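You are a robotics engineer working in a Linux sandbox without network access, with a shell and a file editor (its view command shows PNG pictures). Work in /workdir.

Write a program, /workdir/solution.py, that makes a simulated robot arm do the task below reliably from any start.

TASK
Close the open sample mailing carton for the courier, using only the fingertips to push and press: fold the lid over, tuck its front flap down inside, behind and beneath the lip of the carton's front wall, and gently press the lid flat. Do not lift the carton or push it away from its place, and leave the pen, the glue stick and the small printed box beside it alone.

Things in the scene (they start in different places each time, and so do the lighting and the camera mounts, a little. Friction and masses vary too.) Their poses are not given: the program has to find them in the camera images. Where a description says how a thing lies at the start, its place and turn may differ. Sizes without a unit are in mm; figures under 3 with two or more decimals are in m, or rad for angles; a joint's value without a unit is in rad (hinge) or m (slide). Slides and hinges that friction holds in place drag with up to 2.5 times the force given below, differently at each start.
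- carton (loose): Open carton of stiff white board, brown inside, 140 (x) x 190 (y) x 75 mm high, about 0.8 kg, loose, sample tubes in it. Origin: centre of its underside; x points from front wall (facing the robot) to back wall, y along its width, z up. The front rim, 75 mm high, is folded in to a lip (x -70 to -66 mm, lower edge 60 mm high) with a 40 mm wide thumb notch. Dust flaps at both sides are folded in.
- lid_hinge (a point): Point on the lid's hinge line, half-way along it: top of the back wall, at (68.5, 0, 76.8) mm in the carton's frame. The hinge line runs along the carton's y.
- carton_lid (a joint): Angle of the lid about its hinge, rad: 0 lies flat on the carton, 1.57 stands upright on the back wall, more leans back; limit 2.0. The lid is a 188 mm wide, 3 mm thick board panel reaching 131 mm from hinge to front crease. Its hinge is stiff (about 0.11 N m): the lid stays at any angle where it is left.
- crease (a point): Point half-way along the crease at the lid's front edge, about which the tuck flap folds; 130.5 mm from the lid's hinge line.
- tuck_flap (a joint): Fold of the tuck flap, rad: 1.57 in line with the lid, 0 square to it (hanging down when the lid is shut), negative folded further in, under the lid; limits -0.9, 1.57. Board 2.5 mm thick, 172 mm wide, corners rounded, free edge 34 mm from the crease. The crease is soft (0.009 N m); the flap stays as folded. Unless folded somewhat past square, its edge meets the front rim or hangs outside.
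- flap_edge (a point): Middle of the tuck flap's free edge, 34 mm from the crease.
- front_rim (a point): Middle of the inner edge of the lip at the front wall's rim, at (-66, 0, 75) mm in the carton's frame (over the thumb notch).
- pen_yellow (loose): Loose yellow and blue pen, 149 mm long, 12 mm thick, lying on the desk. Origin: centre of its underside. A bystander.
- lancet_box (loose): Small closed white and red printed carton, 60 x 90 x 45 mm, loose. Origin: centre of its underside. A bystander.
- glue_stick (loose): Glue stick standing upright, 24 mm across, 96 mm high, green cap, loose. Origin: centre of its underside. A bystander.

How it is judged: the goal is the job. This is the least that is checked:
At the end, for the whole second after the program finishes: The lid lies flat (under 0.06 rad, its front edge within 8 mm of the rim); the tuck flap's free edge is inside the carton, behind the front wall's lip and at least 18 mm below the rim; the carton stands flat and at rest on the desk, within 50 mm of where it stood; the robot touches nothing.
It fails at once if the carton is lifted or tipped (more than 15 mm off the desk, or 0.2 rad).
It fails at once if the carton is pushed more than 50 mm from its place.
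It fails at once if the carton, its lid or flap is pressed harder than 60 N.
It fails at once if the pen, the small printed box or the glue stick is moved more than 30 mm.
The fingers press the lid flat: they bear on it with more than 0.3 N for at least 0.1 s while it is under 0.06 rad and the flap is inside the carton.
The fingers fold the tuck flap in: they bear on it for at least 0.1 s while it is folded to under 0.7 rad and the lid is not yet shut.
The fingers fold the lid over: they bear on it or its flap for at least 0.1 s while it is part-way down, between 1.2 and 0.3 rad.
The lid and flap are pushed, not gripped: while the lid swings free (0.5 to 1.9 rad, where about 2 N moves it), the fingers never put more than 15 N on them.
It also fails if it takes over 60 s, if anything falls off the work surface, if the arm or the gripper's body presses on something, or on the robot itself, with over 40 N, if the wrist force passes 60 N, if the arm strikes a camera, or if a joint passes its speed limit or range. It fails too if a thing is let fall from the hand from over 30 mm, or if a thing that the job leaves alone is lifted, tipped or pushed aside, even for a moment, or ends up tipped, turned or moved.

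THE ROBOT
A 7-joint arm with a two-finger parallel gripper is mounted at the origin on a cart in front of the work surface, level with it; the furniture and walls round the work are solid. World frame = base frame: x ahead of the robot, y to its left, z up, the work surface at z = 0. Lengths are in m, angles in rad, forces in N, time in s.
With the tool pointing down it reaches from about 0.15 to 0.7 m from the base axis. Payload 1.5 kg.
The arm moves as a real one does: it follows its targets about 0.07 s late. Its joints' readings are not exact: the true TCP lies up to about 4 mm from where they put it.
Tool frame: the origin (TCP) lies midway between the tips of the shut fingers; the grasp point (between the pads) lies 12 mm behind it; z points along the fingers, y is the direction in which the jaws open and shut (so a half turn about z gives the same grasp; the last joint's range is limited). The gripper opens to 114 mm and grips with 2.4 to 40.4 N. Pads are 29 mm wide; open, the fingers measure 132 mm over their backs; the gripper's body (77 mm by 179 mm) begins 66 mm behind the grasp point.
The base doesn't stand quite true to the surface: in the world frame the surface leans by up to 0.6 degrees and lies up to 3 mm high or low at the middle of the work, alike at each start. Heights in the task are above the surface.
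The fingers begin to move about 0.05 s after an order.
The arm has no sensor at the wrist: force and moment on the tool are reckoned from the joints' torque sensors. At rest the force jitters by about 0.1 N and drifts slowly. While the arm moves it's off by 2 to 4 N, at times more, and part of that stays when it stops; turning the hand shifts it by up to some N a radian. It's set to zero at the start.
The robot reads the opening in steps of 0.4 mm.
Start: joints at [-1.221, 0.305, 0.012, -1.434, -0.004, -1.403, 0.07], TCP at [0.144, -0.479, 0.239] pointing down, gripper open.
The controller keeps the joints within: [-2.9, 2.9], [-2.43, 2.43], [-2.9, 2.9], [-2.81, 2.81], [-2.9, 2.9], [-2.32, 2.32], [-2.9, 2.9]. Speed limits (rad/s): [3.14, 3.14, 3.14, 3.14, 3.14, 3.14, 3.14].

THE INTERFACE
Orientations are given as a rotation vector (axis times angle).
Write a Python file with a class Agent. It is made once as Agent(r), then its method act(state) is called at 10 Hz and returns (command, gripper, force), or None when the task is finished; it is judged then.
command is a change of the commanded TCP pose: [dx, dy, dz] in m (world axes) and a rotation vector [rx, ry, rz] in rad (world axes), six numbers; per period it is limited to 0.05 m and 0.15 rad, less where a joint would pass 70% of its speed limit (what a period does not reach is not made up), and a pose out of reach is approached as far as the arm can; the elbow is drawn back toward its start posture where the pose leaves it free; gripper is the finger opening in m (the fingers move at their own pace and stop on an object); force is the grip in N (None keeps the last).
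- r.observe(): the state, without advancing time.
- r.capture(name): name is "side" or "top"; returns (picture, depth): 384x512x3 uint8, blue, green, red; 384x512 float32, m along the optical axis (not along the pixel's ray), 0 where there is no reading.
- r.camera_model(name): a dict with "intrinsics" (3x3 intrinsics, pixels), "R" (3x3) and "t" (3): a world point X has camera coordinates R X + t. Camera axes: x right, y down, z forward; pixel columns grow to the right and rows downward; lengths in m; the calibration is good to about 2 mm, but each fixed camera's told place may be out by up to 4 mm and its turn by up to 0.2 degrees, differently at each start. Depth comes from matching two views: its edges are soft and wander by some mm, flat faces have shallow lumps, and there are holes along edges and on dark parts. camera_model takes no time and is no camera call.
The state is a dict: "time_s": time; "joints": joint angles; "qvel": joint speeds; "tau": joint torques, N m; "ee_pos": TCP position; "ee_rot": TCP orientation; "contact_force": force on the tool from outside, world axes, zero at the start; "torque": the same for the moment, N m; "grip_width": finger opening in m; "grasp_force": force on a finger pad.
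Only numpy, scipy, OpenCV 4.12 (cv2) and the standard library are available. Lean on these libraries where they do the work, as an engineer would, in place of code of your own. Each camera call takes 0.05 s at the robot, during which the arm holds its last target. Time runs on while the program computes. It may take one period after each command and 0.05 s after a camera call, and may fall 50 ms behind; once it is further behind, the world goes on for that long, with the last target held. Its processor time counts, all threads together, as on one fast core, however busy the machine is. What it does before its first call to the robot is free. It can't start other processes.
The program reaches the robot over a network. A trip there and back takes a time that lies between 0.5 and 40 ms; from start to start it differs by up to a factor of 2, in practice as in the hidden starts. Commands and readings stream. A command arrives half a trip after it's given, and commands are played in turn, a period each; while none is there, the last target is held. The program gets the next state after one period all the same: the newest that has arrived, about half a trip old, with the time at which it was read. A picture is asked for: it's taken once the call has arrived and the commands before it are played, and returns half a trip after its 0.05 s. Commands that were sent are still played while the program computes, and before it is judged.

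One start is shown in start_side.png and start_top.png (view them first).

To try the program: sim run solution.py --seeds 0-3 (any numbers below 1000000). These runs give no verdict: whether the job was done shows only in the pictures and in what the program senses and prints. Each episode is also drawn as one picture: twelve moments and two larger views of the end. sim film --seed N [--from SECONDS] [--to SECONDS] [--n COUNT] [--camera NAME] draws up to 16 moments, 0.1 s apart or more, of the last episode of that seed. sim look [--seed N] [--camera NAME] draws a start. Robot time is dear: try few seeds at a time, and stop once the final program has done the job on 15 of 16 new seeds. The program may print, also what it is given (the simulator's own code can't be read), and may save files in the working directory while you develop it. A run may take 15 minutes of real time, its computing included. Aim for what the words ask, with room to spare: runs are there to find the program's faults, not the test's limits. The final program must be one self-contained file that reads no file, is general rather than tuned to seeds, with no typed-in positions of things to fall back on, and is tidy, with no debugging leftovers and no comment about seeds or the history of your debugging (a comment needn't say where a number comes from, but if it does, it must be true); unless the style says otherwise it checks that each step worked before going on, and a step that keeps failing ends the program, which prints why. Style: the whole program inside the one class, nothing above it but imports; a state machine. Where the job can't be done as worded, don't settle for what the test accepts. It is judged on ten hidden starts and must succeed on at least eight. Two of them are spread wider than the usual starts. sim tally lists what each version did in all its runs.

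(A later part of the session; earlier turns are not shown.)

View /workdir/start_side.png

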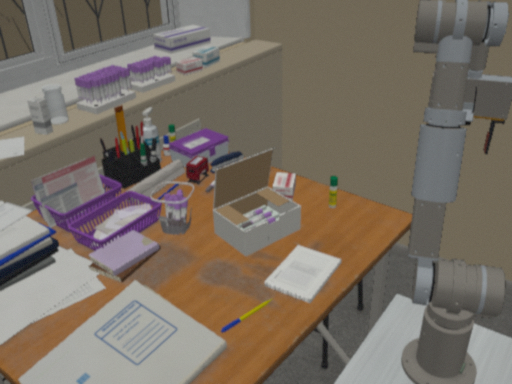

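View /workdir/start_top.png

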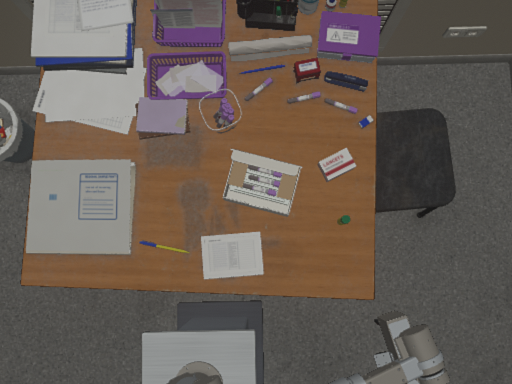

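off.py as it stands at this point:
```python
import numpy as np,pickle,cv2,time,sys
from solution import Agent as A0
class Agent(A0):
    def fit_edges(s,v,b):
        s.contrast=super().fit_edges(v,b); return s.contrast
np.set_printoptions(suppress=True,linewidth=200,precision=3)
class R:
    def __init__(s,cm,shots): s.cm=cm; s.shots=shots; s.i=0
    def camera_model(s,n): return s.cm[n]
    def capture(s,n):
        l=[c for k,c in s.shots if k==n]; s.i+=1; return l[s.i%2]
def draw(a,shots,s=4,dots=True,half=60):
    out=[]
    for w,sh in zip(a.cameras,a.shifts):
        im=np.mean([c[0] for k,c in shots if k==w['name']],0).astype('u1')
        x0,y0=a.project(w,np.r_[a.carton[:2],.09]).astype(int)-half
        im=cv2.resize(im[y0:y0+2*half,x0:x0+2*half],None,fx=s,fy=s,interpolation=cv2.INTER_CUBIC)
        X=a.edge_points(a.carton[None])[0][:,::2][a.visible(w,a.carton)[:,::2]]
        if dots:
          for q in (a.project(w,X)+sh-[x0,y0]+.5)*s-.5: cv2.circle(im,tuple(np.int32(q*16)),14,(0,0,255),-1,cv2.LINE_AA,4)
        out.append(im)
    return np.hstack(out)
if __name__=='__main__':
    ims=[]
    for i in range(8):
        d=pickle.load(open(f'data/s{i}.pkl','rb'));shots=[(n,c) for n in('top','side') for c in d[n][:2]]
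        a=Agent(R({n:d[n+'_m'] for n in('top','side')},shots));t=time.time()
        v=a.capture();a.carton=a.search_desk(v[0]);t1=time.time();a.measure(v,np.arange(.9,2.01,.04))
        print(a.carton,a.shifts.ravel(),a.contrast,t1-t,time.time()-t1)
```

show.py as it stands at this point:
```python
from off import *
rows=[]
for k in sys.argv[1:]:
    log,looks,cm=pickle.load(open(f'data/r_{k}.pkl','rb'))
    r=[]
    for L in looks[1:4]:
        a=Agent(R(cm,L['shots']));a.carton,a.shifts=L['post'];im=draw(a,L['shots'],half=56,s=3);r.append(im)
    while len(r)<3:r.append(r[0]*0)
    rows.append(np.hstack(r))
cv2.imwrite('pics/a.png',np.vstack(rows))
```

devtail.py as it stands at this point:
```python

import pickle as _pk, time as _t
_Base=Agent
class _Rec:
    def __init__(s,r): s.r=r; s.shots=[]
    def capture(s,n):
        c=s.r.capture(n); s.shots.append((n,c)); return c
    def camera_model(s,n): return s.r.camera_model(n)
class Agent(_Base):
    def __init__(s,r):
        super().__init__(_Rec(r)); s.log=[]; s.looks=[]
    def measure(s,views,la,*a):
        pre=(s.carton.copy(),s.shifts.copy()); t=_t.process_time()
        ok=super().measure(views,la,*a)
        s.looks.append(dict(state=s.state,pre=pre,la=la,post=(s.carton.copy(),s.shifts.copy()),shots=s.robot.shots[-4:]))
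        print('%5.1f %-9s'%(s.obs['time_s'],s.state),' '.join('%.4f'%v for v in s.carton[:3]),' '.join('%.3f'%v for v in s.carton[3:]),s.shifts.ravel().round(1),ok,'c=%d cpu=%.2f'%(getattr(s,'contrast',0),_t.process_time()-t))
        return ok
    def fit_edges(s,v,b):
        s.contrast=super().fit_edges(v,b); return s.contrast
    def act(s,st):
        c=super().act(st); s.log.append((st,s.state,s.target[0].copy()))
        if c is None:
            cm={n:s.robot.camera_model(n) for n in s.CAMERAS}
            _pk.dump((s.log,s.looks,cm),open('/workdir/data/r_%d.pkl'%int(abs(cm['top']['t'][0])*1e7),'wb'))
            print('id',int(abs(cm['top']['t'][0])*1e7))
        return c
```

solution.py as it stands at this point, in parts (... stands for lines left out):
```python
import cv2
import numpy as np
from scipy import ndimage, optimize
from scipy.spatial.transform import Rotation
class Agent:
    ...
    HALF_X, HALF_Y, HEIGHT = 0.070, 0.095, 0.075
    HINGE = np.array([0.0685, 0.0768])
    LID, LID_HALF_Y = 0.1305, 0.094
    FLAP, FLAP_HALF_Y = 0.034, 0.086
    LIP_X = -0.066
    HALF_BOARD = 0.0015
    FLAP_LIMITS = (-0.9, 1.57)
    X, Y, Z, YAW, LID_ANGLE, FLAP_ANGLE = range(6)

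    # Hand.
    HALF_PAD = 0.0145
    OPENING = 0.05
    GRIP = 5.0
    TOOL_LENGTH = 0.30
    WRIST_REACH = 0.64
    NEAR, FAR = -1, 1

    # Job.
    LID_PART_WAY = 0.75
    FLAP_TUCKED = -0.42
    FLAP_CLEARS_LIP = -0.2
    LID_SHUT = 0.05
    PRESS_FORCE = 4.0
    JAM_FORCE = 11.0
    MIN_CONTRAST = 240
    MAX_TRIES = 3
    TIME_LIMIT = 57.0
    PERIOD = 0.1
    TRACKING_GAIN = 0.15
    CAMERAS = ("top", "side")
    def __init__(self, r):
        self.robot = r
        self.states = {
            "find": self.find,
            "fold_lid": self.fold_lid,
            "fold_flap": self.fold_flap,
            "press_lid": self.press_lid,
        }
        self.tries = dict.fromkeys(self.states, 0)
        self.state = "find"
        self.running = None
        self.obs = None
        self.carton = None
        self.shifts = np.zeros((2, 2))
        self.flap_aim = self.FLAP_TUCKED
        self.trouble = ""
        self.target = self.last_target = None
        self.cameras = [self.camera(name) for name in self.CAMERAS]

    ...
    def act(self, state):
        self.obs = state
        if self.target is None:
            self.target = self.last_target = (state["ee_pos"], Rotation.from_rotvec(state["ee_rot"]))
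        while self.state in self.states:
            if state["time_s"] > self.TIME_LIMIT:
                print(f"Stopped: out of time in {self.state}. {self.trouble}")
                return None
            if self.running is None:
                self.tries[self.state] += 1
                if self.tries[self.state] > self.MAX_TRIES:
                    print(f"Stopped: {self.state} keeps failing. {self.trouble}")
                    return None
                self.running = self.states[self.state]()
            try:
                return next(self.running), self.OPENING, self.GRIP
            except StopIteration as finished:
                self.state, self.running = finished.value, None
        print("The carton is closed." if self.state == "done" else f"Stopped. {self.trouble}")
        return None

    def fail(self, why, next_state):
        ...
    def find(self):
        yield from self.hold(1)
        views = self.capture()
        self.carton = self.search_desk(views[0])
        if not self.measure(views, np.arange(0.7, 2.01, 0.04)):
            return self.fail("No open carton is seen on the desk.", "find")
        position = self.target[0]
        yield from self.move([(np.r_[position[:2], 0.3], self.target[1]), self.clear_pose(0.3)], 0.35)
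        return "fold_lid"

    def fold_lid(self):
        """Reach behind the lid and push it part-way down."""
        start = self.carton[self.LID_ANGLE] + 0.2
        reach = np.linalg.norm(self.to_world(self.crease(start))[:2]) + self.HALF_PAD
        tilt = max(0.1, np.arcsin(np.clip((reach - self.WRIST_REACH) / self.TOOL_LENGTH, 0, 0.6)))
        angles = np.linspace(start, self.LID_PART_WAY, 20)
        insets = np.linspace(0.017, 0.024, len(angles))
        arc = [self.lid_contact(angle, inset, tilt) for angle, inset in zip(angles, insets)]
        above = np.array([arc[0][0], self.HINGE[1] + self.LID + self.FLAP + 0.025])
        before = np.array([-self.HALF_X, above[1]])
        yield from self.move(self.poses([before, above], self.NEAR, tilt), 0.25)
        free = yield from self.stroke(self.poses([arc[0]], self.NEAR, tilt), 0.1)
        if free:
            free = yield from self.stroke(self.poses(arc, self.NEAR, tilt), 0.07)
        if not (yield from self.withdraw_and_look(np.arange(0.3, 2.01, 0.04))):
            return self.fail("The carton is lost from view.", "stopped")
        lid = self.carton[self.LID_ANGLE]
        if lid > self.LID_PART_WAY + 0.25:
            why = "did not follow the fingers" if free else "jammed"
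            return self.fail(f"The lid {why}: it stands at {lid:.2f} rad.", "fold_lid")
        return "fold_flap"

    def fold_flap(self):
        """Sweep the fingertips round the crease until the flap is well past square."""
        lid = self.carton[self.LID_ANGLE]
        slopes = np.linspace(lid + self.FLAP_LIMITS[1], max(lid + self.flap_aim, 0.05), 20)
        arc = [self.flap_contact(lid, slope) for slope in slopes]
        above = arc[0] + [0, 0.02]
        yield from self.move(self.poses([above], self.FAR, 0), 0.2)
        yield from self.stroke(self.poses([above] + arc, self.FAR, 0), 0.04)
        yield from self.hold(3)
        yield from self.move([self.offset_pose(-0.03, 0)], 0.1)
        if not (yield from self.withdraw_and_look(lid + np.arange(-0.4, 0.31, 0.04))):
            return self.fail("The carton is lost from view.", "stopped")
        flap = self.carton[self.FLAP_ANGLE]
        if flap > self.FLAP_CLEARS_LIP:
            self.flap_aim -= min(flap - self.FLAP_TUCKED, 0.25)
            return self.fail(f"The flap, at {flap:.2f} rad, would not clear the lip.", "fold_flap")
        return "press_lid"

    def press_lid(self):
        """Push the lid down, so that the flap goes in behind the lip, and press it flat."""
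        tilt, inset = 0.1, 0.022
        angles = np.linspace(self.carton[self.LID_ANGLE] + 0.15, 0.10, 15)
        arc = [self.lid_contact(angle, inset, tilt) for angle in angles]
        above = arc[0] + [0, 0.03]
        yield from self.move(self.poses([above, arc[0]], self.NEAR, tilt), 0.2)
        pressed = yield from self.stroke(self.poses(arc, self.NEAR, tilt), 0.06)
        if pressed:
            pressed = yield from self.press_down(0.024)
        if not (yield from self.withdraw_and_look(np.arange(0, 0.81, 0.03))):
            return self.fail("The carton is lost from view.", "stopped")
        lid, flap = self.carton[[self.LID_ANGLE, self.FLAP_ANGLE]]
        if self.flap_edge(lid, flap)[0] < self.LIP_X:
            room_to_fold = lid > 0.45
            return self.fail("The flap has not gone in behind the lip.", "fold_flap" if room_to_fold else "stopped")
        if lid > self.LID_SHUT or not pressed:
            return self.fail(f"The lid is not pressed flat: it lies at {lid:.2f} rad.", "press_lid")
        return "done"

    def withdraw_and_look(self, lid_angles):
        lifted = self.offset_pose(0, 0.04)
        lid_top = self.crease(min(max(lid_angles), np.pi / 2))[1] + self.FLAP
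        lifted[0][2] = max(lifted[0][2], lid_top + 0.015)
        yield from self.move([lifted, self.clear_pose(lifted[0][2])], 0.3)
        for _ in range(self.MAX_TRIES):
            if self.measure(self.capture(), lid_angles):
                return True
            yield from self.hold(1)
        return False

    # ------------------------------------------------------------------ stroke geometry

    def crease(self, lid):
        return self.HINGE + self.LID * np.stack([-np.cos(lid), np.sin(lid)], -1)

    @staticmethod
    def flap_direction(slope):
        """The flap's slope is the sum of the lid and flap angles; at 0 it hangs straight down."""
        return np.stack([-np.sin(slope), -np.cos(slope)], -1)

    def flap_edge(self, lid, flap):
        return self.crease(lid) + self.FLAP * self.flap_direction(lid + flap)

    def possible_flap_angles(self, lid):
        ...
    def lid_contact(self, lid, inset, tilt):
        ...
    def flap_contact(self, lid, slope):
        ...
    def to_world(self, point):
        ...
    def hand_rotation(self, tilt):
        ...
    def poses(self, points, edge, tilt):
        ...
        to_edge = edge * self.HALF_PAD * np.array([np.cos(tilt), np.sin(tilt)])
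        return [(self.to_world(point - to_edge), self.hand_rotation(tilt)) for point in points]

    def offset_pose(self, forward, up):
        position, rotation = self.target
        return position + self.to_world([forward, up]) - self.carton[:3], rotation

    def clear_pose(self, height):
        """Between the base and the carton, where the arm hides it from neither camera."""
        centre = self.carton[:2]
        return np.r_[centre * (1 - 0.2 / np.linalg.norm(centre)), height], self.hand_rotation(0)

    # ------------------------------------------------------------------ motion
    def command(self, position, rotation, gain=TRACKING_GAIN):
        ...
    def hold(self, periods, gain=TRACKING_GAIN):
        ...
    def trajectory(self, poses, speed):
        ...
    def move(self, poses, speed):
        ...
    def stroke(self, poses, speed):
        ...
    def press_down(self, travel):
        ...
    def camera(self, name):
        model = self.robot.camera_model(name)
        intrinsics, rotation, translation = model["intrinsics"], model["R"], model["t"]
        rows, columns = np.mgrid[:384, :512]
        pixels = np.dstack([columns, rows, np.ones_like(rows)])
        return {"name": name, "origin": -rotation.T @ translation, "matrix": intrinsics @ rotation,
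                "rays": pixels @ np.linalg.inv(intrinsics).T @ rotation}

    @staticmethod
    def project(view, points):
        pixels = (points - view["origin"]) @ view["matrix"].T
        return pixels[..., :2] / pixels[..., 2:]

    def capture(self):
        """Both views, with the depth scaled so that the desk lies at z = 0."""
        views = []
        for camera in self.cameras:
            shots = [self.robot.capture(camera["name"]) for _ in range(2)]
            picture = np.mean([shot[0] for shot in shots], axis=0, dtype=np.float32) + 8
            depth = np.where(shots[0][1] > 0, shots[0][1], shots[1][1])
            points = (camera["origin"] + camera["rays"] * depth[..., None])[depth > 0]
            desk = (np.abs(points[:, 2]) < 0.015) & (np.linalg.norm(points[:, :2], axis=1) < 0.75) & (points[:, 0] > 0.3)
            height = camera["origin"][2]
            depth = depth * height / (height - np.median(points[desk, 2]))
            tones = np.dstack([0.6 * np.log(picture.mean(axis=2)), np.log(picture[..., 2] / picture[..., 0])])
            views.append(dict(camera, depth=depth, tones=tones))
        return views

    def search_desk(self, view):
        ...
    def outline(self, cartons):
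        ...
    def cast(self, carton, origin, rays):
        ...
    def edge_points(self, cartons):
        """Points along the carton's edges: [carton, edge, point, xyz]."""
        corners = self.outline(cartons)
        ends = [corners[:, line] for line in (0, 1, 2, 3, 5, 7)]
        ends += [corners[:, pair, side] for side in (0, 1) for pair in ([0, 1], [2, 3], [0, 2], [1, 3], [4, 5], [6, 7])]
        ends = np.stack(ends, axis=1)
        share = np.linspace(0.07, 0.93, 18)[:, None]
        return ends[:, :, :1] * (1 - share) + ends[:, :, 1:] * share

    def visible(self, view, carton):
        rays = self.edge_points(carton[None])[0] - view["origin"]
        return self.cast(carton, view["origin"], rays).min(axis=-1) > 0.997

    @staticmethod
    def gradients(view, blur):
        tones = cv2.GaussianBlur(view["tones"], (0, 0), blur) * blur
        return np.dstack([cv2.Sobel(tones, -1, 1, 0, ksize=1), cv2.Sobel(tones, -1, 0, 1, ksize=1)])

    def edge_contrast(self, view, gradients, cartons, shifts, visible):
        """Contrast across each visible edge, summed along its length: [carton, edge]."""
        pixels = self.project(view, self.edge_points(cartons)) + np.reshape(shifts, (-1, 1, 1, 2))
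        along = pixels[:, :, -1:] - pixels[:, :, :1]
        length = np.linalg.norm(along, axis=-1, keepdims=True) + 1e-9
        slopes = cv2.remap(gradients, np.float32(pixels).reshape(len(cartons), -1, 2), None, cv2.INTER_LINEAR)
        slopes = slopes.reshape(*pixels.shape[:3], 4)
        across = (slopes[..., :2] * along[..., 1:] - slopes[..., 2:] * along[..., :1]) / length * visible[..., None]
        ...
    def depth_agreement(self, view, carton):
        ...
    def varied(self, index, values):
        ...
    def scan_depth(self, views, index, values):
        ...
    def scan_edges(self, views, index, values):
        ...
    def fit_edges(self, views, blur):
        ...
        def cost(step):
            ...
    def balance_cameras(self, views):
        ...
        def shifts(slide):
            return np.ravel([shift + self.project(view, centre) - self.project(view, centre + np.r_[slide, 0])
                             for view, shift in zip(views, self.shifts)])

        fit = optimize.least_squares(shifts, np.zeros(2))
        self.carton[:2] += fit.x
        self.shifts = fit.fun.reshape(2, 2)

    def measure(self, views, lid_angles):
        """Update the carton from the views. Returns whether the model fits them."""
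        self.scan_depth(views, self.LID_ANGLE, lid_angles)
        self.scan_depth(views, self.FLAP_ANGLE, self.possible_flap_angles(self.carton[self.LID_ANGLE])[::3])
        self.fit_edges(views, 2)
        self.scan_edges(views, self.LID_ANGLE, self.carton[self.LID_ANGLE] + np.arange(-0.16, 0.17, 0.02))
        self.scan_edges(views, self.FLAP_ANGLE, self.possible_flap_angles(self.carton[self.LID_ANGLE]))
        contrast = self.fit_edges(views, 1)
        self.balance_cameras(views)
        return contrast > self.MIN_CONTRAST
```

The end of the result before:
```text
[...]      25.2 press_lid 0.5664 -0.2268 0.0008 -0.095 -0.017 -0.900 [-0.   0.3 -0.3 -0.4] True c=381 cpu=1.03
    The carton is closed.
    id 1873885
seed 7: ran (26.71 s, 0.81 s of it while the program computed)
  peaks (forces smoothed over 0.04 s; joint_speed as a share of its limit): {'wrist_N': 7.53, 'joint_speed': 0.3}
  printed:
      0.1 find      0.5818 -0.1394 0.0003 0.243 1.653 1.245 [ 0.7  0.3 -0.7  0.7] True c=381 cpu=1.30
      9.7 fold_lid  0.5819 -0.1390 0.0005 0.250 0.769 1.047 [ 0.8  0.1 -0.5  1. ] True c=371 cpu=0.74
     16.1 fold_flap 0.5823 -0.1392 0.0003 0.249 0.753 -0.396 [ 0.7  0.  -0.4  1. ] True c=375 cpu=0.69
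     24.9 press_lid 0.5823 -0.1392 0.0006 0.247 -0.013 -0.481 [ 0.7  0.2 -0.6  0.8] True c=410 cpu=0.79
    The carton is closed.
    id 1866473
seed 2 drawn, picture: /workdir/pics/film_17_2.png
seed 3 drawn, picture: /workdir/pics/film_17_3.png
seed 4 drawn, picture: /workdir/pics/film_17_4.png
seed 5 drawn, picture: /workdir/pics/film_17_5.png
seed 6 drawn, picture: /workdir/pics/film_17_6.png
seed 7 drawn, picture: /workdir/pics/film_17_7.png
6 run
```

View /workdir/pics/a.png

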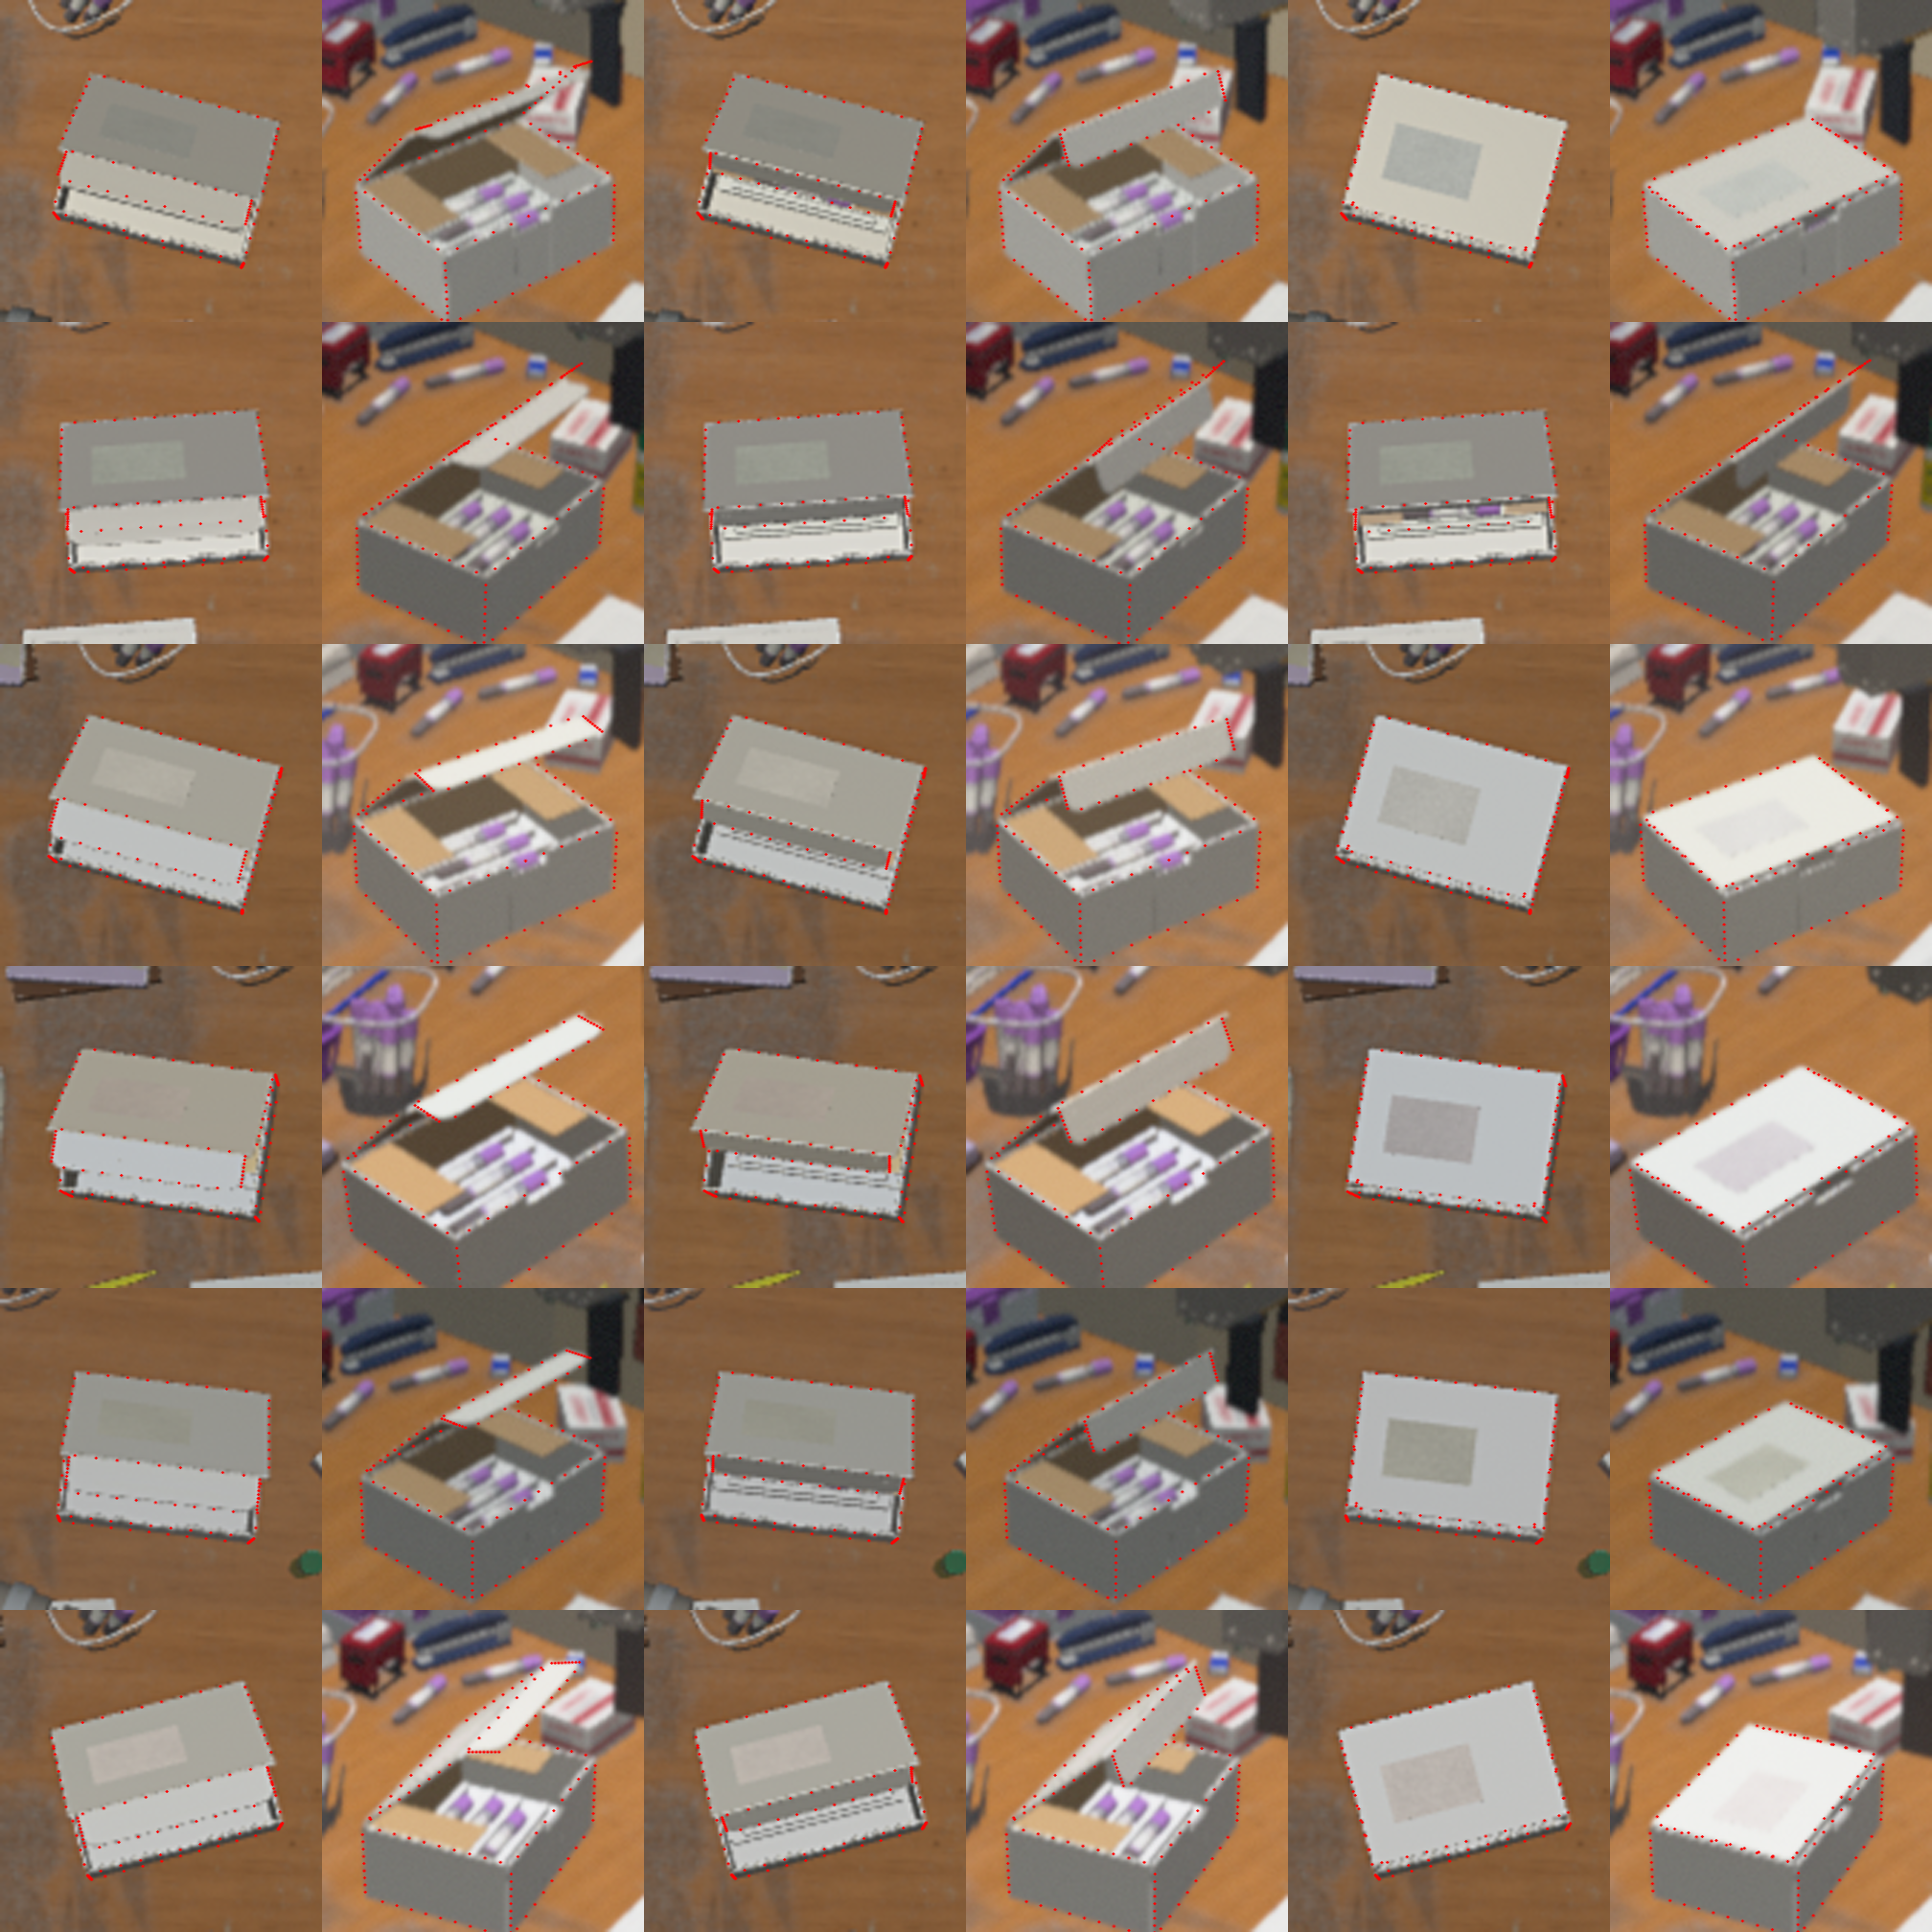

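```bash
cd /workdir; python3 - <<'E'
s=open('solution.py').read()
a=s.index("    def visible(");b=s.index("    @staticmethod\n    def gradients")
s=s[:a]+'''    def visible(self, view, carton):
        """Which edge points the camera sees. The flap's free edge can't claim another edge's pixels."""
        points = self.edge_points(carton[None])[0]
        seen = self.cast(carton, view["origin"], points - view["origin"]).min(axis=-1) > 0.997
        pixels = self.project(view, points)
        free_edge, others = pixels[5], pixels[:5]
        along = (free_edge[-1] - free_edge[0]) / np.linalg.norm(free_edge[-1] - free_edge[0])
        gaps = np.abs((others - free_edge) @ [along[1], -along[0]])
        seen[5] &= ~np.any(seen[:5] & (gaps < 2), axis=0)
        return seen

'''+s[b:]
s=s.replace('''"""Points along the carton's edges: [carton, edge, point, xyz]."""''','''"""Points along the edges: [carton, edge, point, xyz]. Edges 0 to 5 run across the width."""''')
open('solution.py','w').write(s)
E
cat > curves.py <<'E'
from off import *
import glob
np.set_printoptions(precision=0,linewidth=250)
for f in sorted(glob.glob('data/r_*.pkl')):
    log,looks,cm=pickle.load(open(f,'rb'))
    for L in looks:
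        if L['state']!='fold_flap' and not(L['state']=='fold_lid' and len(sys.argv)>1):continue
        a=Agent(R(cm,L['shots']));v=a.capture();a.carton,a.shifts=[x.copy() for x in L['post']]
        vals=np.arange(-.9,1.57,.08);C=a.varied(5,vals);print(f,L['state'],round(a.carton[5],2))
        for w,sh in zip(v,a.shifts):
            vis=np.array([a.visible(w,c) for c in C]);e=a.edge_contrast(w,a.gradients(w,1),C,sh,vis).sum(1)
            d=np.array([a.depth_agreement(w,c) for c in C])*.1
            print(' e',' '.join('%3d'%x for x in e-e.min()));print(' d',' '.join('%3d'%x for x in d-d.min()))
print('  ',' '.join('%3d'%round(x*10) for x in vals))
E
python3 curves.py
```

```text
data/r_1508964.pkl fold_flap -0.41
 e   0   0   6   9  14  16  18  17  12   5   7   7   7   5   7   9  11  10  10  10  10  10  10  11   9   7   5   5   6   6   4
 d  19  19  19  19  17  15  13  12  10   9   7   6   5   4   3   2   1   1   1   0   0   0   0   0   0   1   2   3   4   6   7
 e   0   4   7  12  14  16  16  17  17  16  16  16  15  15  14  12   9   7   3   2   2   0   0   1   1   2   6   1   2   2   2
 d   6   7   9  10  10  10  10   9   9   8   7   6   4   3   2   1   0   0   0   0   0   0   0   1   1   1   2   2   2   2   1
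data/r_1570227.pkl fold_flap -0.42
 e   0   0   0   3  10  17  17  13   8   8  10  12  10   7   5   3   3   2   2   0   0   0   0   1   1   1   1   3   5   8   9
 d  21  21  21  19  16  15  13  12  10   9   7   6   5   4   3   1   1   0   0   0   0   0   0   0   0   0   1   2   3   4   6
 e   6  10  16  22  26  30  32  33  33  32  32  31  30  28  25  21  16  11   6   3   2   0   0   1   1   1   4   5   1   2   2
 d   8   9  11  13  14  16  16  15  13  11   9   7   6   4   2   1   0   0   0   0   0   1   1   2   2   2   2   3   3   3   1
data/r_1579744.pkl fold_flap -0.3
 e   0   0   0   5   1   7  13  15  14  10   8  10  12  11  10   8   6   5   4   3   3   3   3   3   4   5   7   9  10  10   8
 d   8   8   8   8   8   9  10  12  12  11  10   8   7   6   4   3   2   1   1   0   0   0   0   0   0   0   0   0   1   1   2
 e   3   5   9  13  17  20  22  24  24  24  25  24  23  22  20  17  13   9   6   3   2   2   1   0   0   2   2   8   2   4   4
 d  10  12  13  14  14  13  12  11   9   8   7   6   4   4   2   1   0   0   0   0   0   0   2   3   3   4   4   5   6   6   5
data/r_1585585.pkl fold_flap 1.67
 e   0   0  11   6   5  14  22  22  17   8   7   7  12  16  18  18  18  17  16  16  16  16  17  18  19  20  19  17  12   9   7
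 d  15  15  16  17  18  18  16  14  12  10   8   7   5   4   3   2   1   1   0   0   0   0   0   0   0   1   1   2   3   4   5
 e   0   1   3   6  10  13  15  17  16  16  15  14  13  13  13  13  13  12  11  10   7   5   4   2   1   3   5   7   9  13   4
 d   6   7   9  10  10   9   8   7   6   5   4   3   2   2   1   0   0   0   0   0   0   0   1   1   2   3   4   5   6   7   8
data/r_1585585.pkl fold_flap 1.55
 e   0   0  13  14  12  14  15  12   6   6   7   7  12  15  17  17  16  15  14  14  14  14  15  16  18  19  18  16  12   8   9
 d  20  21  20  17  15  13  12  10   9   7   6   5   4   3   2   1   1   0   0   0   0   0   0   0   1   1   2   3   4   5   6
 e   3   9  14  17  16  12   7   6   6   5   4   3   2   1   2   4   7  10  13  15  14  11   7   2   2   2   6  10  13   0   1
 d   8   8   7   5   5   4   3   2   2   1   0   0   0   0   0   0   0   0   0   0   1   1   1   2   2   3   4   5   7   8   9
data/r_1585585.pkl fold_flap 1.56
 e   0   0  13  12  10  14  16  12   6   6   6   6  11  15  17  17  16  15  15  14  14  15  15  16  18  18  18  16  12   7   9
 d  20  20  19  18  16  14  12  11   9   8   6   5   4   3   2   1   1   0   0   0   0   0   0   0   1   1   2   3   4   5   7
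 e   5  11  16  18  16  12   5   4   5   5   4   3   3   2   2   3   6   9  13  14  14  11   7   3   2   1   4   9  12   0   2
 d   8   6   5   4   3   2   2   1   1   1   0   0   0   0   0   0   0   0   0   1   1   1   1   2   3   4   5   6   8   9  10
data/r_1597243.pkl fold_flap -0.37
 e   0   0  11   5   7  15  20  19  12   6   8   5   5   8  10   9   9   8   7   7   7   7   7   8   8  10   8   5   1   4   5
 d  13  13  13  15  15  16  15  14  12  10   9   7   6   4   3   2   1   1   0   0   0   0   0   0   0   0   1   2   3   4   5
 e   3   5  10  15  21  27  31  33  34  33  32  31  30  28  27  24  20  15  10   6   3   2   1   0   0   0   0   6  10   5   6
 d  13  14  15  16  17  16  15  13  11   9   8   6   5   3   2   1   0   0   0   0   1   2   3   4   6   8   9  10  10  10  10
data/r_1650806.pkl fold_flap -0.36
 e   0   0   6   2   3  10  16  19  14   3   8   7   6  11  14  15  16  14  13  12  12  13  13  14  14  14  13   9   4   6   7
 d  14  14  14  16  17  17  15  14  12  11   9   7   6   4   3   2   1   1   0   0   0   0   0   0   0   1   2   2   3   4   5
 e   0   0   0   3   8  14  18  19  18  15  10   7   3   2   1   0   1   2   3   4   7  11  13  14  13  10   6   2   0   0   0
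 d  10  10  11  13  13  12  11   9   8   6   4   3   2   1   1   0   0   0   0   0   0   0   0   0   0   1   2   3   4   5   6
data/r_1866473.pkl fold_flap -0.4
 e   0   0   0   3   6  14  19  18  12   7   8   6  12  16  17  16  15  14  13  13  13  13  13  14  15  15  16  15  13   8   6
 d  14  15  15  16  16  16  16  15  13  11  10   8   6   5   4   3   2   1   0   0   0   0   0   0   0   0   1   2   2   3   4
 e   0   0   0   3   7  10  11  10   9   6   3   2   1   1   1   1   1   2   4   8  10  11  10   7   5   3   3   3   1   3   5
 d   7   6   7   8   9  10  10  11  11  10   9   8   7   6   4   3   2   2   1   0   0   0   0   0   0   1   1   3   4   4   6
data/r_1873885.pkl fold_flap -0.4
 e   0   0   7   2  10  18  21  20  12   7  12  12   9   9  14  16  18  18  18  18  18  19  19  19  18  17  13   7  10  13  11
 d  16  16  17  18  18  16  14  13  11   9   7   6   5   3   2   2   1   0   0   0   0   0   0   0   0   1   2   2   3   4   6
 e   0   2   5  10  14  17  19  20  20  19  19  18  17  16  15  14  12  10   6   4   2   2   1   1   1   0   1   0   2   5   6
 d   7   7   8   8   8   7   7   6   5   5   4   3   3   2   1   0   0   0   0   0   0   0   1   2   3   4   5   5   6   6   6
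    -9  -8  -7  -7  -6  -5  -4  -3  -3  -2  -1   0   1   1   2   3   4   5   5   6   7   8   9   9  10  11  12  13  13  14  15
```

```bash
cd /workdir; python3 - <<'E'
s=open('solution.py').read()
def rep(a,b):
    global s
    assert s.count(a)==1,a
    s=s.replace(a,b)
rep("    NEAR, FAR = -1, 1\n","    CLEAR_HEIGHT = 0.30\n    NEAR, FAR = -1, 1\n")
rep("""        position = self.target[0]
        yield from self.move([(np.r_[position[:2], 0.3], self.target[1]), self.clear_pose(0.3)], 0.35)""","""        lifted = self.offset_pose(0, self.CLEAR_HEIGHT - self.target[0][2])
        yield from self.move([lifted, self.clear_pose()], 0.35)""")
rep("""        lifted = self.offset_pose(0, 0.04)
        lid_top = self.crease(min(max(lid_angles), np.pi / 2))[1] + self.FLAP
        lifted[0][2] = max(lifted[0][2], lid_top + 0.015)
        yield from self.move([lifted, self.clear_pose(lifted[0][2])], 0.3)
""","""        \"\"\"Rise above the highest the lid may stand, draw back and measure the carton again.\"\"\"
        flap_top = self.crease(min(max(lid_angles), np.pi / 2))[1] + self.FLAP
        lifted = self.offset_pose(0, max(0.04, flap_top + 0.025 - self.target[0][2]))
        yield from self.move([lifted, self.clear_pose()], 0.25)
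""")
rep("def clear_pose(self, height)","def clear_pose(self)")
rep("(1 - 0.2 / np.linalg.norm(centre)), height]","(1 - 0.21 / np.linalg.norm(centre)), self.CLEAR_HEIGHT]")
rep("self.flap_aim, 0.05)","self.flap_aim, 0.12)")
open('solution.py','w').write(s)
E
python3 - <<'E'
import glob,os
os.chdir('/workdir');import sys;sys.path.insert(0,'.')
from off import *
for f in sorted(glob.glob('data/r_*.pkl')):
    log,looks,cm=pickle.load(open(f,'rb'));o=[]
    for L in looks:
        a=Agent(R(cm,L['shots']));v=a.capture();a.carton,a.shifts=[x.copy() for x in L['pre']];a.measure(v,L['la']);o.append('%.2f %.2f c%d'%(*a.carton[4:],a.contrast))
    print(f,' | '.join(o))
E
cat solution.py devtail.py > dev.py
sed 's/self.flap_aim = self.FLAP_TUCKED/self.flap_aim = -0.08/' dev.py > fault1.py
sed 's/        return "fold_flap"$/        return "press_lid"/' dev.py > fault2.py
sim run fault1.py --seeds 3 | tee f1.txt; sim run fault2.py --seeds 4 | tee f2.txt;  python3 show.py $(cat f1.txt f2.txt| grep ' id ' | awk '{print $2}')
```

View /workdir/pics/a.png

```text
data/r_1508964.pkl 1.62 0.91 c372 | 0.81 0.95 c370 | 0.80 -0.39 c359 | -0.01 -0.66 c375
data/r_1570227.pkl 1.74 1.01 c388 | 0.80 1.04 c405 | 0.78 -0.43 c388 | -0.01 -0.60 c411
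data/r_1579744.pkl 1.63 0.63 c400 | 0.78 0.72 c383 | 0.77 -0.30 c382 | -0.02 -0.90 c423
data/r_1585585.pkl 1.42 0.50 c391 | 0.81 0.69 c374 | 0.80 -0.40 c367 | 0.80 -0.68 c367 | 0.80 -0.70 c366
data/r_1597243.pkl 1.31 1.03 c400 | 0.81 0.71 c392 | 0.80 -0.38 c383 | -0.01 -0.78 c428
data/r_1650806.pkl 1.47 0.79 c337 | 0.78 0.82 c359 | 0.77 -0.36 c368 | -0.00 -0.90 c385
data/r_1866473.pkl 1.66 0.88 c384 | 0.77 1.01 c372 | 0.75 -0.40 c375 | -0.01 -0.48 c410
data/r_1873885.pkl 1.82 0.85 c357 | 0.79 0.85 c346 | 0.79 -0.38 c346 | -0.02 -0.90 c381
seed 3: ran (33.67 s, 1.17 s of it while the program computed)
  peaks (forces smoothed over 0.04 s; joint_speed as a share of its limit): {'wrist_N': 7.29, 'joint_speed': 0.3}
  printed:
      0.1 find      0.5509 -0.1574 0.0007 0.051 1.418 0.498 [ 0.   0.2 -0.2 -0.2] True c=391 cpu=0.95
      9.2 fold_lid  0.5508 -0.1572 0.0009 0.050 0.806 0.712 [ 0.1  0.4 -0.4 -0.3] True c=375 cpu=1.10
     15.6 fold_flap 0.5510 -0.1570 0.0009 0.048 0.805 0.145 [ 0.1  0.3 -0.3 -0.1] True c=359 cpu=0.66
    fold_flap: The flap, at 0.14 rad, would not clear the lip.
     22.1 fold_flap 0.5508 -0.1570 0.0008 0.048 0.796 -0.287 [ 0.1  0.5 -0.4 -0.3] True c=357 cpu=1.23
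     31.9 press_lid 0.5510 -0.1571 0.0007 0.063 -0.011 -0.780 [ 0.1  0.5 -0.4 -0.4] True c=399 cpu=0.97
    The carton is closed.
    id 1585585
seed 3 drawn, picture: /workdir/pics/film_18_3.png
1 run
seed 4: ran (21.06 s, 0.93 s of it while the program computed)
  peaks (forces smoothed over 0.04 s; joint_speed as a share of its limit): {'wrist_N': 8.39, 'joint_speed': 0.33}
  printed:
      0.1 find      0.5772 -0.1055 0.0005 -0.302 1.635 0.632 [-0.1  0.3 -0.2 -0.4] True c=400 cpu=1.23
      9.7 fold_lid  0.5773 -0.1058 0.0003 -0.299 0.780 0.718 [ 0.1  0.1 -0.1 -0. ] True c=384 cpu=1.37
     19.2 press_lid 0.5778 -0.1058 0.0006 -0.295 -0.005 1.495 [-0.   0.3 -0.2 -0.3] True c=394 cpu=0.86
    press_lid: The flap has not gone in behind the lip.
    Stopped. The flap has not gone in behind the lip.
    id 1579744
seed 4 drawn, picture: /workdir/pics/film_19_4.png
1 run
```

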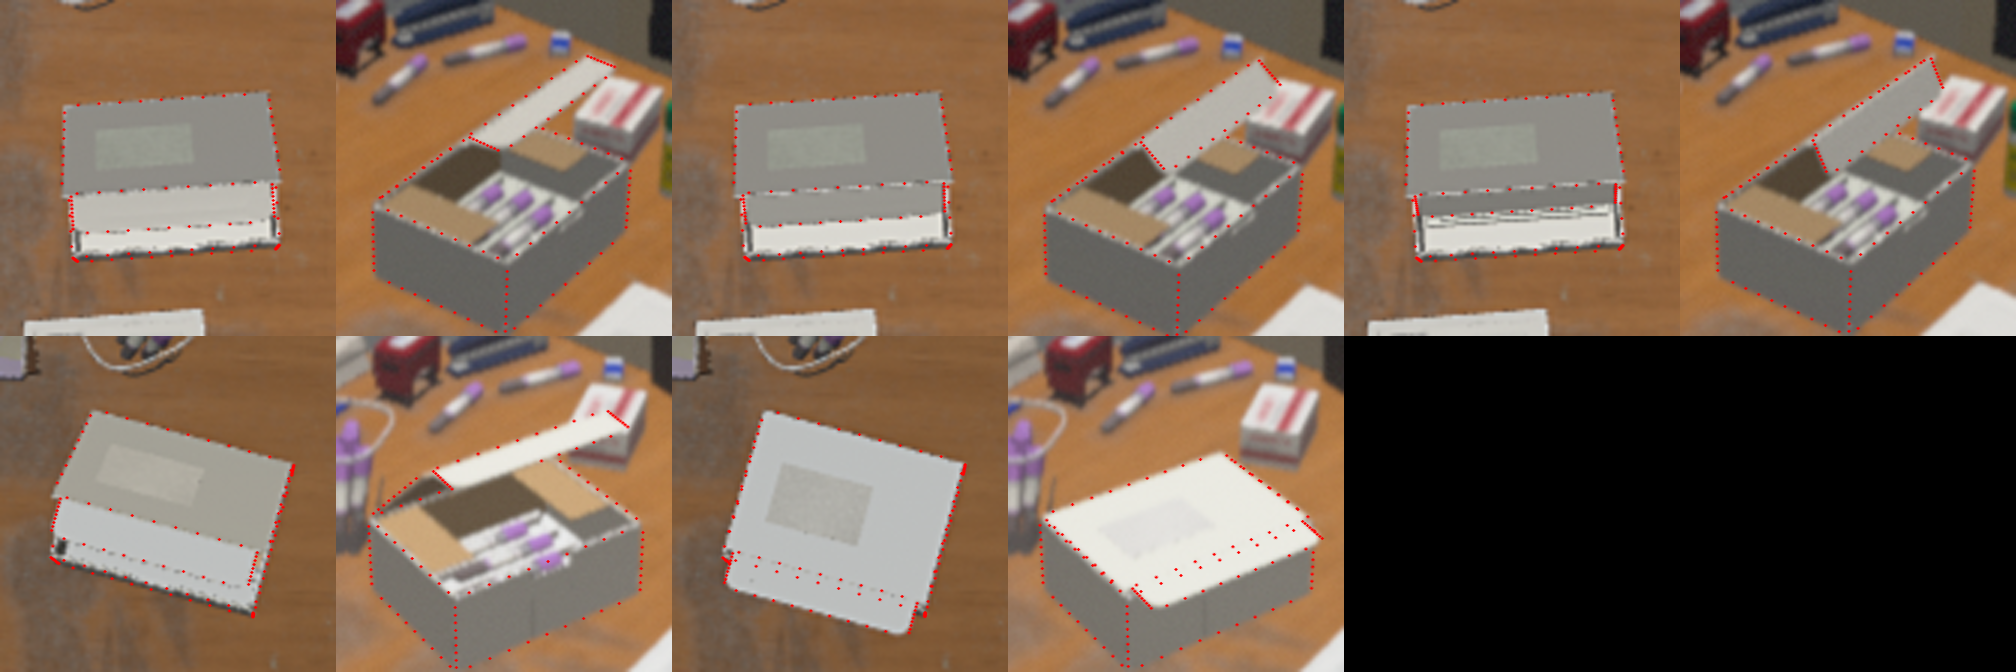

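```bash
cd /workdir; python3 - <<'E'
s=open('solution.py').read()
def rep(a,b):
    global s
    assert s.count(a)==1,a
    s=s.replace(a,b)
rep("FLAP_TUCKED = -0.42","FLAP_TUCKED = -0.45")
rep("""        for _ in range(self.MAX_TRIES):
            if self.measure(self.capture(), lid_angles):
                return True
            yield from self.hold(1)
        return False
""","""        for dragged in (0, 0.015, 0.03):
            guess = np.r_[self.to_world([-dragged, 0]), self.carton[3:]]
            if self.measure(self.capture(), guess, lid_angles):
                return True
            yield from self.hold(1)
        return False
""")
rep("""        self.carton = self.search_desk(views[0])
        if not self.measure(views, np""","""        if not self.measure(views, self.search_desk(views[0]), np""")
rep("""    def measure(self, views, lid_angles):
        \"\"\"Update the carton from the views. Returns whether the model fits them.\"\"\"
""","""    def measure(self, views, guess, lid_angles):
        \"\"\"Fit the carton to the views. Returns whether it fits; if not, the old estimate stands.\"\"\"
        before = self.carton, self.shifts
        self.carton = guess
""")
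rep("""        contrast = self.fit_edges(views, 1)
        self.balance_cameras(views)
        return contrast > self.MIN_CONTRAST
""","""        if self.fit_edges(views, 1) < self.MIN_CONTRAST:
            self.carton, self.shifts = before
            return False
        self.balance_cameras(views)
        return True
""")
rep("        self.carton = None\n","        self.carton = self.first_place = None\n")
rep("""        lifted = self.offset_pose(0, self.CLEAR""","""        self.first_place = self.carton[:2].copy()
        lid = self.carton[self.LID_ANGLE]
        print(f"Carton found at {self.first_place.round(3)}, turned {self.carton[self.YAW]:.2f}, lid at {lid:.2f} rad.")
        lifted = self.offset_pose(0, self.CLEAR""")
rep("""        return "fold_flap"

""","""        print(f"Lid folded over to {lid:.2f} rad.")
        return "fold_flap"

""")
rep("""        return "press_lid"

""","""        print(f"Flap folded in to {flap:.2f} rad.")
        return "press_lid"

""")
rep("""        return "done"
""","""        moved = np.linalg.norm(self.carton[:2] - self.first_place)
        print(f"Lid pressed flat ({lid:.2f} rad), flap inside; the carton moved {moved * 1000:.0f} mm.")
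        return "done"
""")
rep("""        print("The carton is closed." if self.state == "done" else f"Stopped. {self.trouble}")
""","""        if self.state == "stopped":
            print(f"Stopped. {self.trouble}")
""")
rep("""            desk = (np.abs(points[:, 2]) < 0.015) & (np.linalg.norm(points[:, :2], axis=1) < 0.75) & (points[:, 0] > 0.3)
""","""            in_reach = (points[:, 0] > 0.3) & (np.linalg.norm(points[:, :2], axis=1) < 0.75)
            desk = in_reach & (np.abs(points[:, 2]) < 0.015)
""")
rep('''"""Both views, with the depth scaled so that the desk lies at z = 0."""''','''"""Both views: log brightness and log red/blue, and depth scaled to put the desk at z = 0."""''')
open('solution.py','w').write(s)
E
sim run solution.py --seeds 100-107; ls -t pics | head -8
```

```text
seed 100: ran (28.94 s, 1.36 s of it while the program computed)
  peaks (forces smoothed over 0.04 s; joint_speed as a share of its limit): {'wrist_N': 7.93, 'joint_speed': 0.33}
  printed:
    Carton found at [0.586 0.043], turned -0.13, lid at 1.71 rad.
    Lid folded over to 0.83 rad.
    Flap folded in to -0.87 rad.
    Lid pressed flat (-0.01 rad), flap inside; the carton moved 34 mm.
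seed 101: ran (27.56 s, 1.1 s of it while the program computed)
  peaks (forces smoothed over 0.04 s; joint_speed as a share of its limit): {'wrist_N': 8.35, 'joint_speed': 0.33}
  printed:
    Carton found at [ 0.597 -0.021], turned 0.07, lid at 1.46 rad.
    Lid folded over to 0.81 rad.
    Flap folded in to -0.32 rad.
    Lid pressed flat (-0.01 rad), flap inside; the carton moved 0 mm.
seed 102: ran (27.95 s, 0.97 s of it while the program computed)
  peaks (forces smoothed over 0.04 s; joint_speed as a share of its limit): {'wrist_N': 8.36, 'joint_speed': 0.31}
  printed:
    Carton found at [ 0.563 -0.205], turned -0.14, lid at 1.68 rad.
    Lid folded over to 0.81 rad.
    Flap folded in to -0.45 rad.
    Lid pressed flat (-0.00 rad), flap inside; the carton moved 1 mm.
seed 103: ran (28.68 s, 1.11 s of it while the program computed)
  peaks (forces smoothed over 0.04 s; joint_speed as a share of its limit): {'wrist_N': 8.75, 'joint_speed': 0.29}
  printed:
    Carton found at [ 0.57  -0.182], turned 0.25, lid at 1.76 rad.
    Lid folded over to 0.78 rad.
    Flap folded in to -0.45 rad.
    Lid pressed flat (-0.01 rad), flap inside; the carton moved 0 mm.
seed 104: ran (26.76 s, 0.94 s of it while the program computed)
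  peaks (forces smoothed over 0.04 s; joint_speed as a share of its limit): {'wrist_N': 6.3, 'joint_speed': 0.32}
  printed:
    Carton found at [ 0.571 -0.156], turned -0.26, lid at 1.51 rad.
    Lid folded over to 0.78 rad.
    Flap folded in to -0.33 rad.
    Lid pressed flat (-0.01 rad), flap inside; the carton moved 0 mm.
seed 105: ran (27.22 s, 0.94 s of it while the program computed)
  peaks (forces smoothed over 0.04 s; joint_speed as a share of its limit): {'wrist_N': 6.76, 'joint_speed': 0.29}
  printed:
    Carton found at [ 0.534 -0.007], turned 0.01, lid at 1.51 rad.
    Lid folded over to 0.81 rad.
    Flap folded in to -0.42 rad.
    Lid pressed flat (-0.01 rad), flap inside; the carton moved 1 mm.
seed 106: ran (28.6 s, 1.03 s of it while the program computed)
  peaks (forces smoothed over 0.04 s; joint_speed as a share of its limit): {'wrist_N': 8.11, 'joint_speed': 0.3}
  printed:
    Carton found at [ 0.564 -0.274], turned -0.03, lid at 1.82 rad.
    Lid folded over to 0.78 rad.
    Flap folded in to -0.29 rad.
    Lid pressed flat (0.00 rad), flap inside; the carton moved 0 mm.
seed 107: ran (27.62 s, 0.93 s of it while the program computed)
  peaks (forces smoothed over 0.04 s; joint_speed as a share of its limit): {'wrist_N': 9.65, 'joint_speed': 0.33}
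  printed:
    Carton found at [ 0.542 -0.112], turned -0.18, lid at 1.69 rad.
    Lid folded over to 0.82 rad.
    Flap folded in to -0.43 rad.
    Lid pressed flat (-0.02 rad), flap inside; the carton moved 3 mm.
seed 100 drawn, picture: /workdir/pics/film_27_100.png
seed 101 drawn, picture: /workdir/pics/film_27_101.png
seed 102 drawn, picture: /workdir/pics/film_27_102.png
seed 103 drawn, picture: /workdir/pics/film_27_103.png
seed 104 drawn, picture: /workdir/pics/film_27_104.png
seed 105 drawn, picture: /workdir/pics/film_27_105.png
seed 106 drawn, picture: /workdir/pics/film_27_106.png
seed 107 drawn, picture: /workdir/pics/film_27_107.png
8 run
film_27_107.png
film_27_106.png
film_27_105.png
film_27_104.png
film_27_103.png
film_27_102.png
film_27_101.png
film_27_100.png
```

```bash
cd /workdir; sim film --seed 100 --from 5 --to 17 --n 16 --camera side; sed -i 's/def measure(s,views,la,\*a)/def measure(s,views,g,la)/; s/pre=(s.carton.copy(),s.shifts.copy())/pre=(g.copy(),s.shifts.copy())/; s/super().measure(views,la,\*a)/super().measure(views,g,la)/' devtail.py; cat solution.py devtail.py > dev.py; ls -t pics | head -1; cp pics/$(ls -t pics | head -1) pics/b.png; sim run dev.py --seeds 100
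```

View /workdir/pics/b.png

```text
picture: /workdir/pics/part_0_100.png
part_0_100.png
seed 100: ran (35.32 s, 1.13 s of it while the program computed)
  peaks (forces smoothed over 0.04 s; joint_speed as a share of its limit): {'wrist_N': 9.0, 'joint_speed': 0.33}
  printed:
      0.1 find      0.5858 0.0435 -0.0000 -0.129 1.714 1.141 [ 1.7  0.3 -1.   1.6] True c=393 cpu=0.86
    Carton found at [0.586 0.043], turned -0.13, lid at 1.71 rad.
      9.7 fold_lid  0.5654 0.0523 0.0010 -0.140 0.834 1.608 [ 2.4  6.  -5.3 -3. ] True c=284 cpu=1.05
    Lid folded over to 0.83 rad.
     16.4 fold_flap 0.5635 0.0514 0.0012 -0.143 0.884 -0.104 [ 2.1  5.3 -4.6 -2.7] True c=281 cpu=0.99
    fold_flap: The flap, at -0.10 rad, would not clear the lip.
     23.4 fold_flap 0.5498 0.0507 0.0001 -0.139 1.039 -0.826 [ 1.7  0.3 -1.   1.6] True c=394 cpu=1.14
    Flap folded in to -0.83 rad.
     33.5 press_lid 0.5488 0.0507 0.0003 -0.144 -0.004 -0.777 [ 1.8  0.5 -1.2  1.4] True c=398 cpu=1.03
    Lid pressed flat (-0.00 rad), flap inside; the carton moved 38 mm.
    id 2010056
seed 100 drawn, picture: /workdir/pics/film_28_100.png
1 run
```

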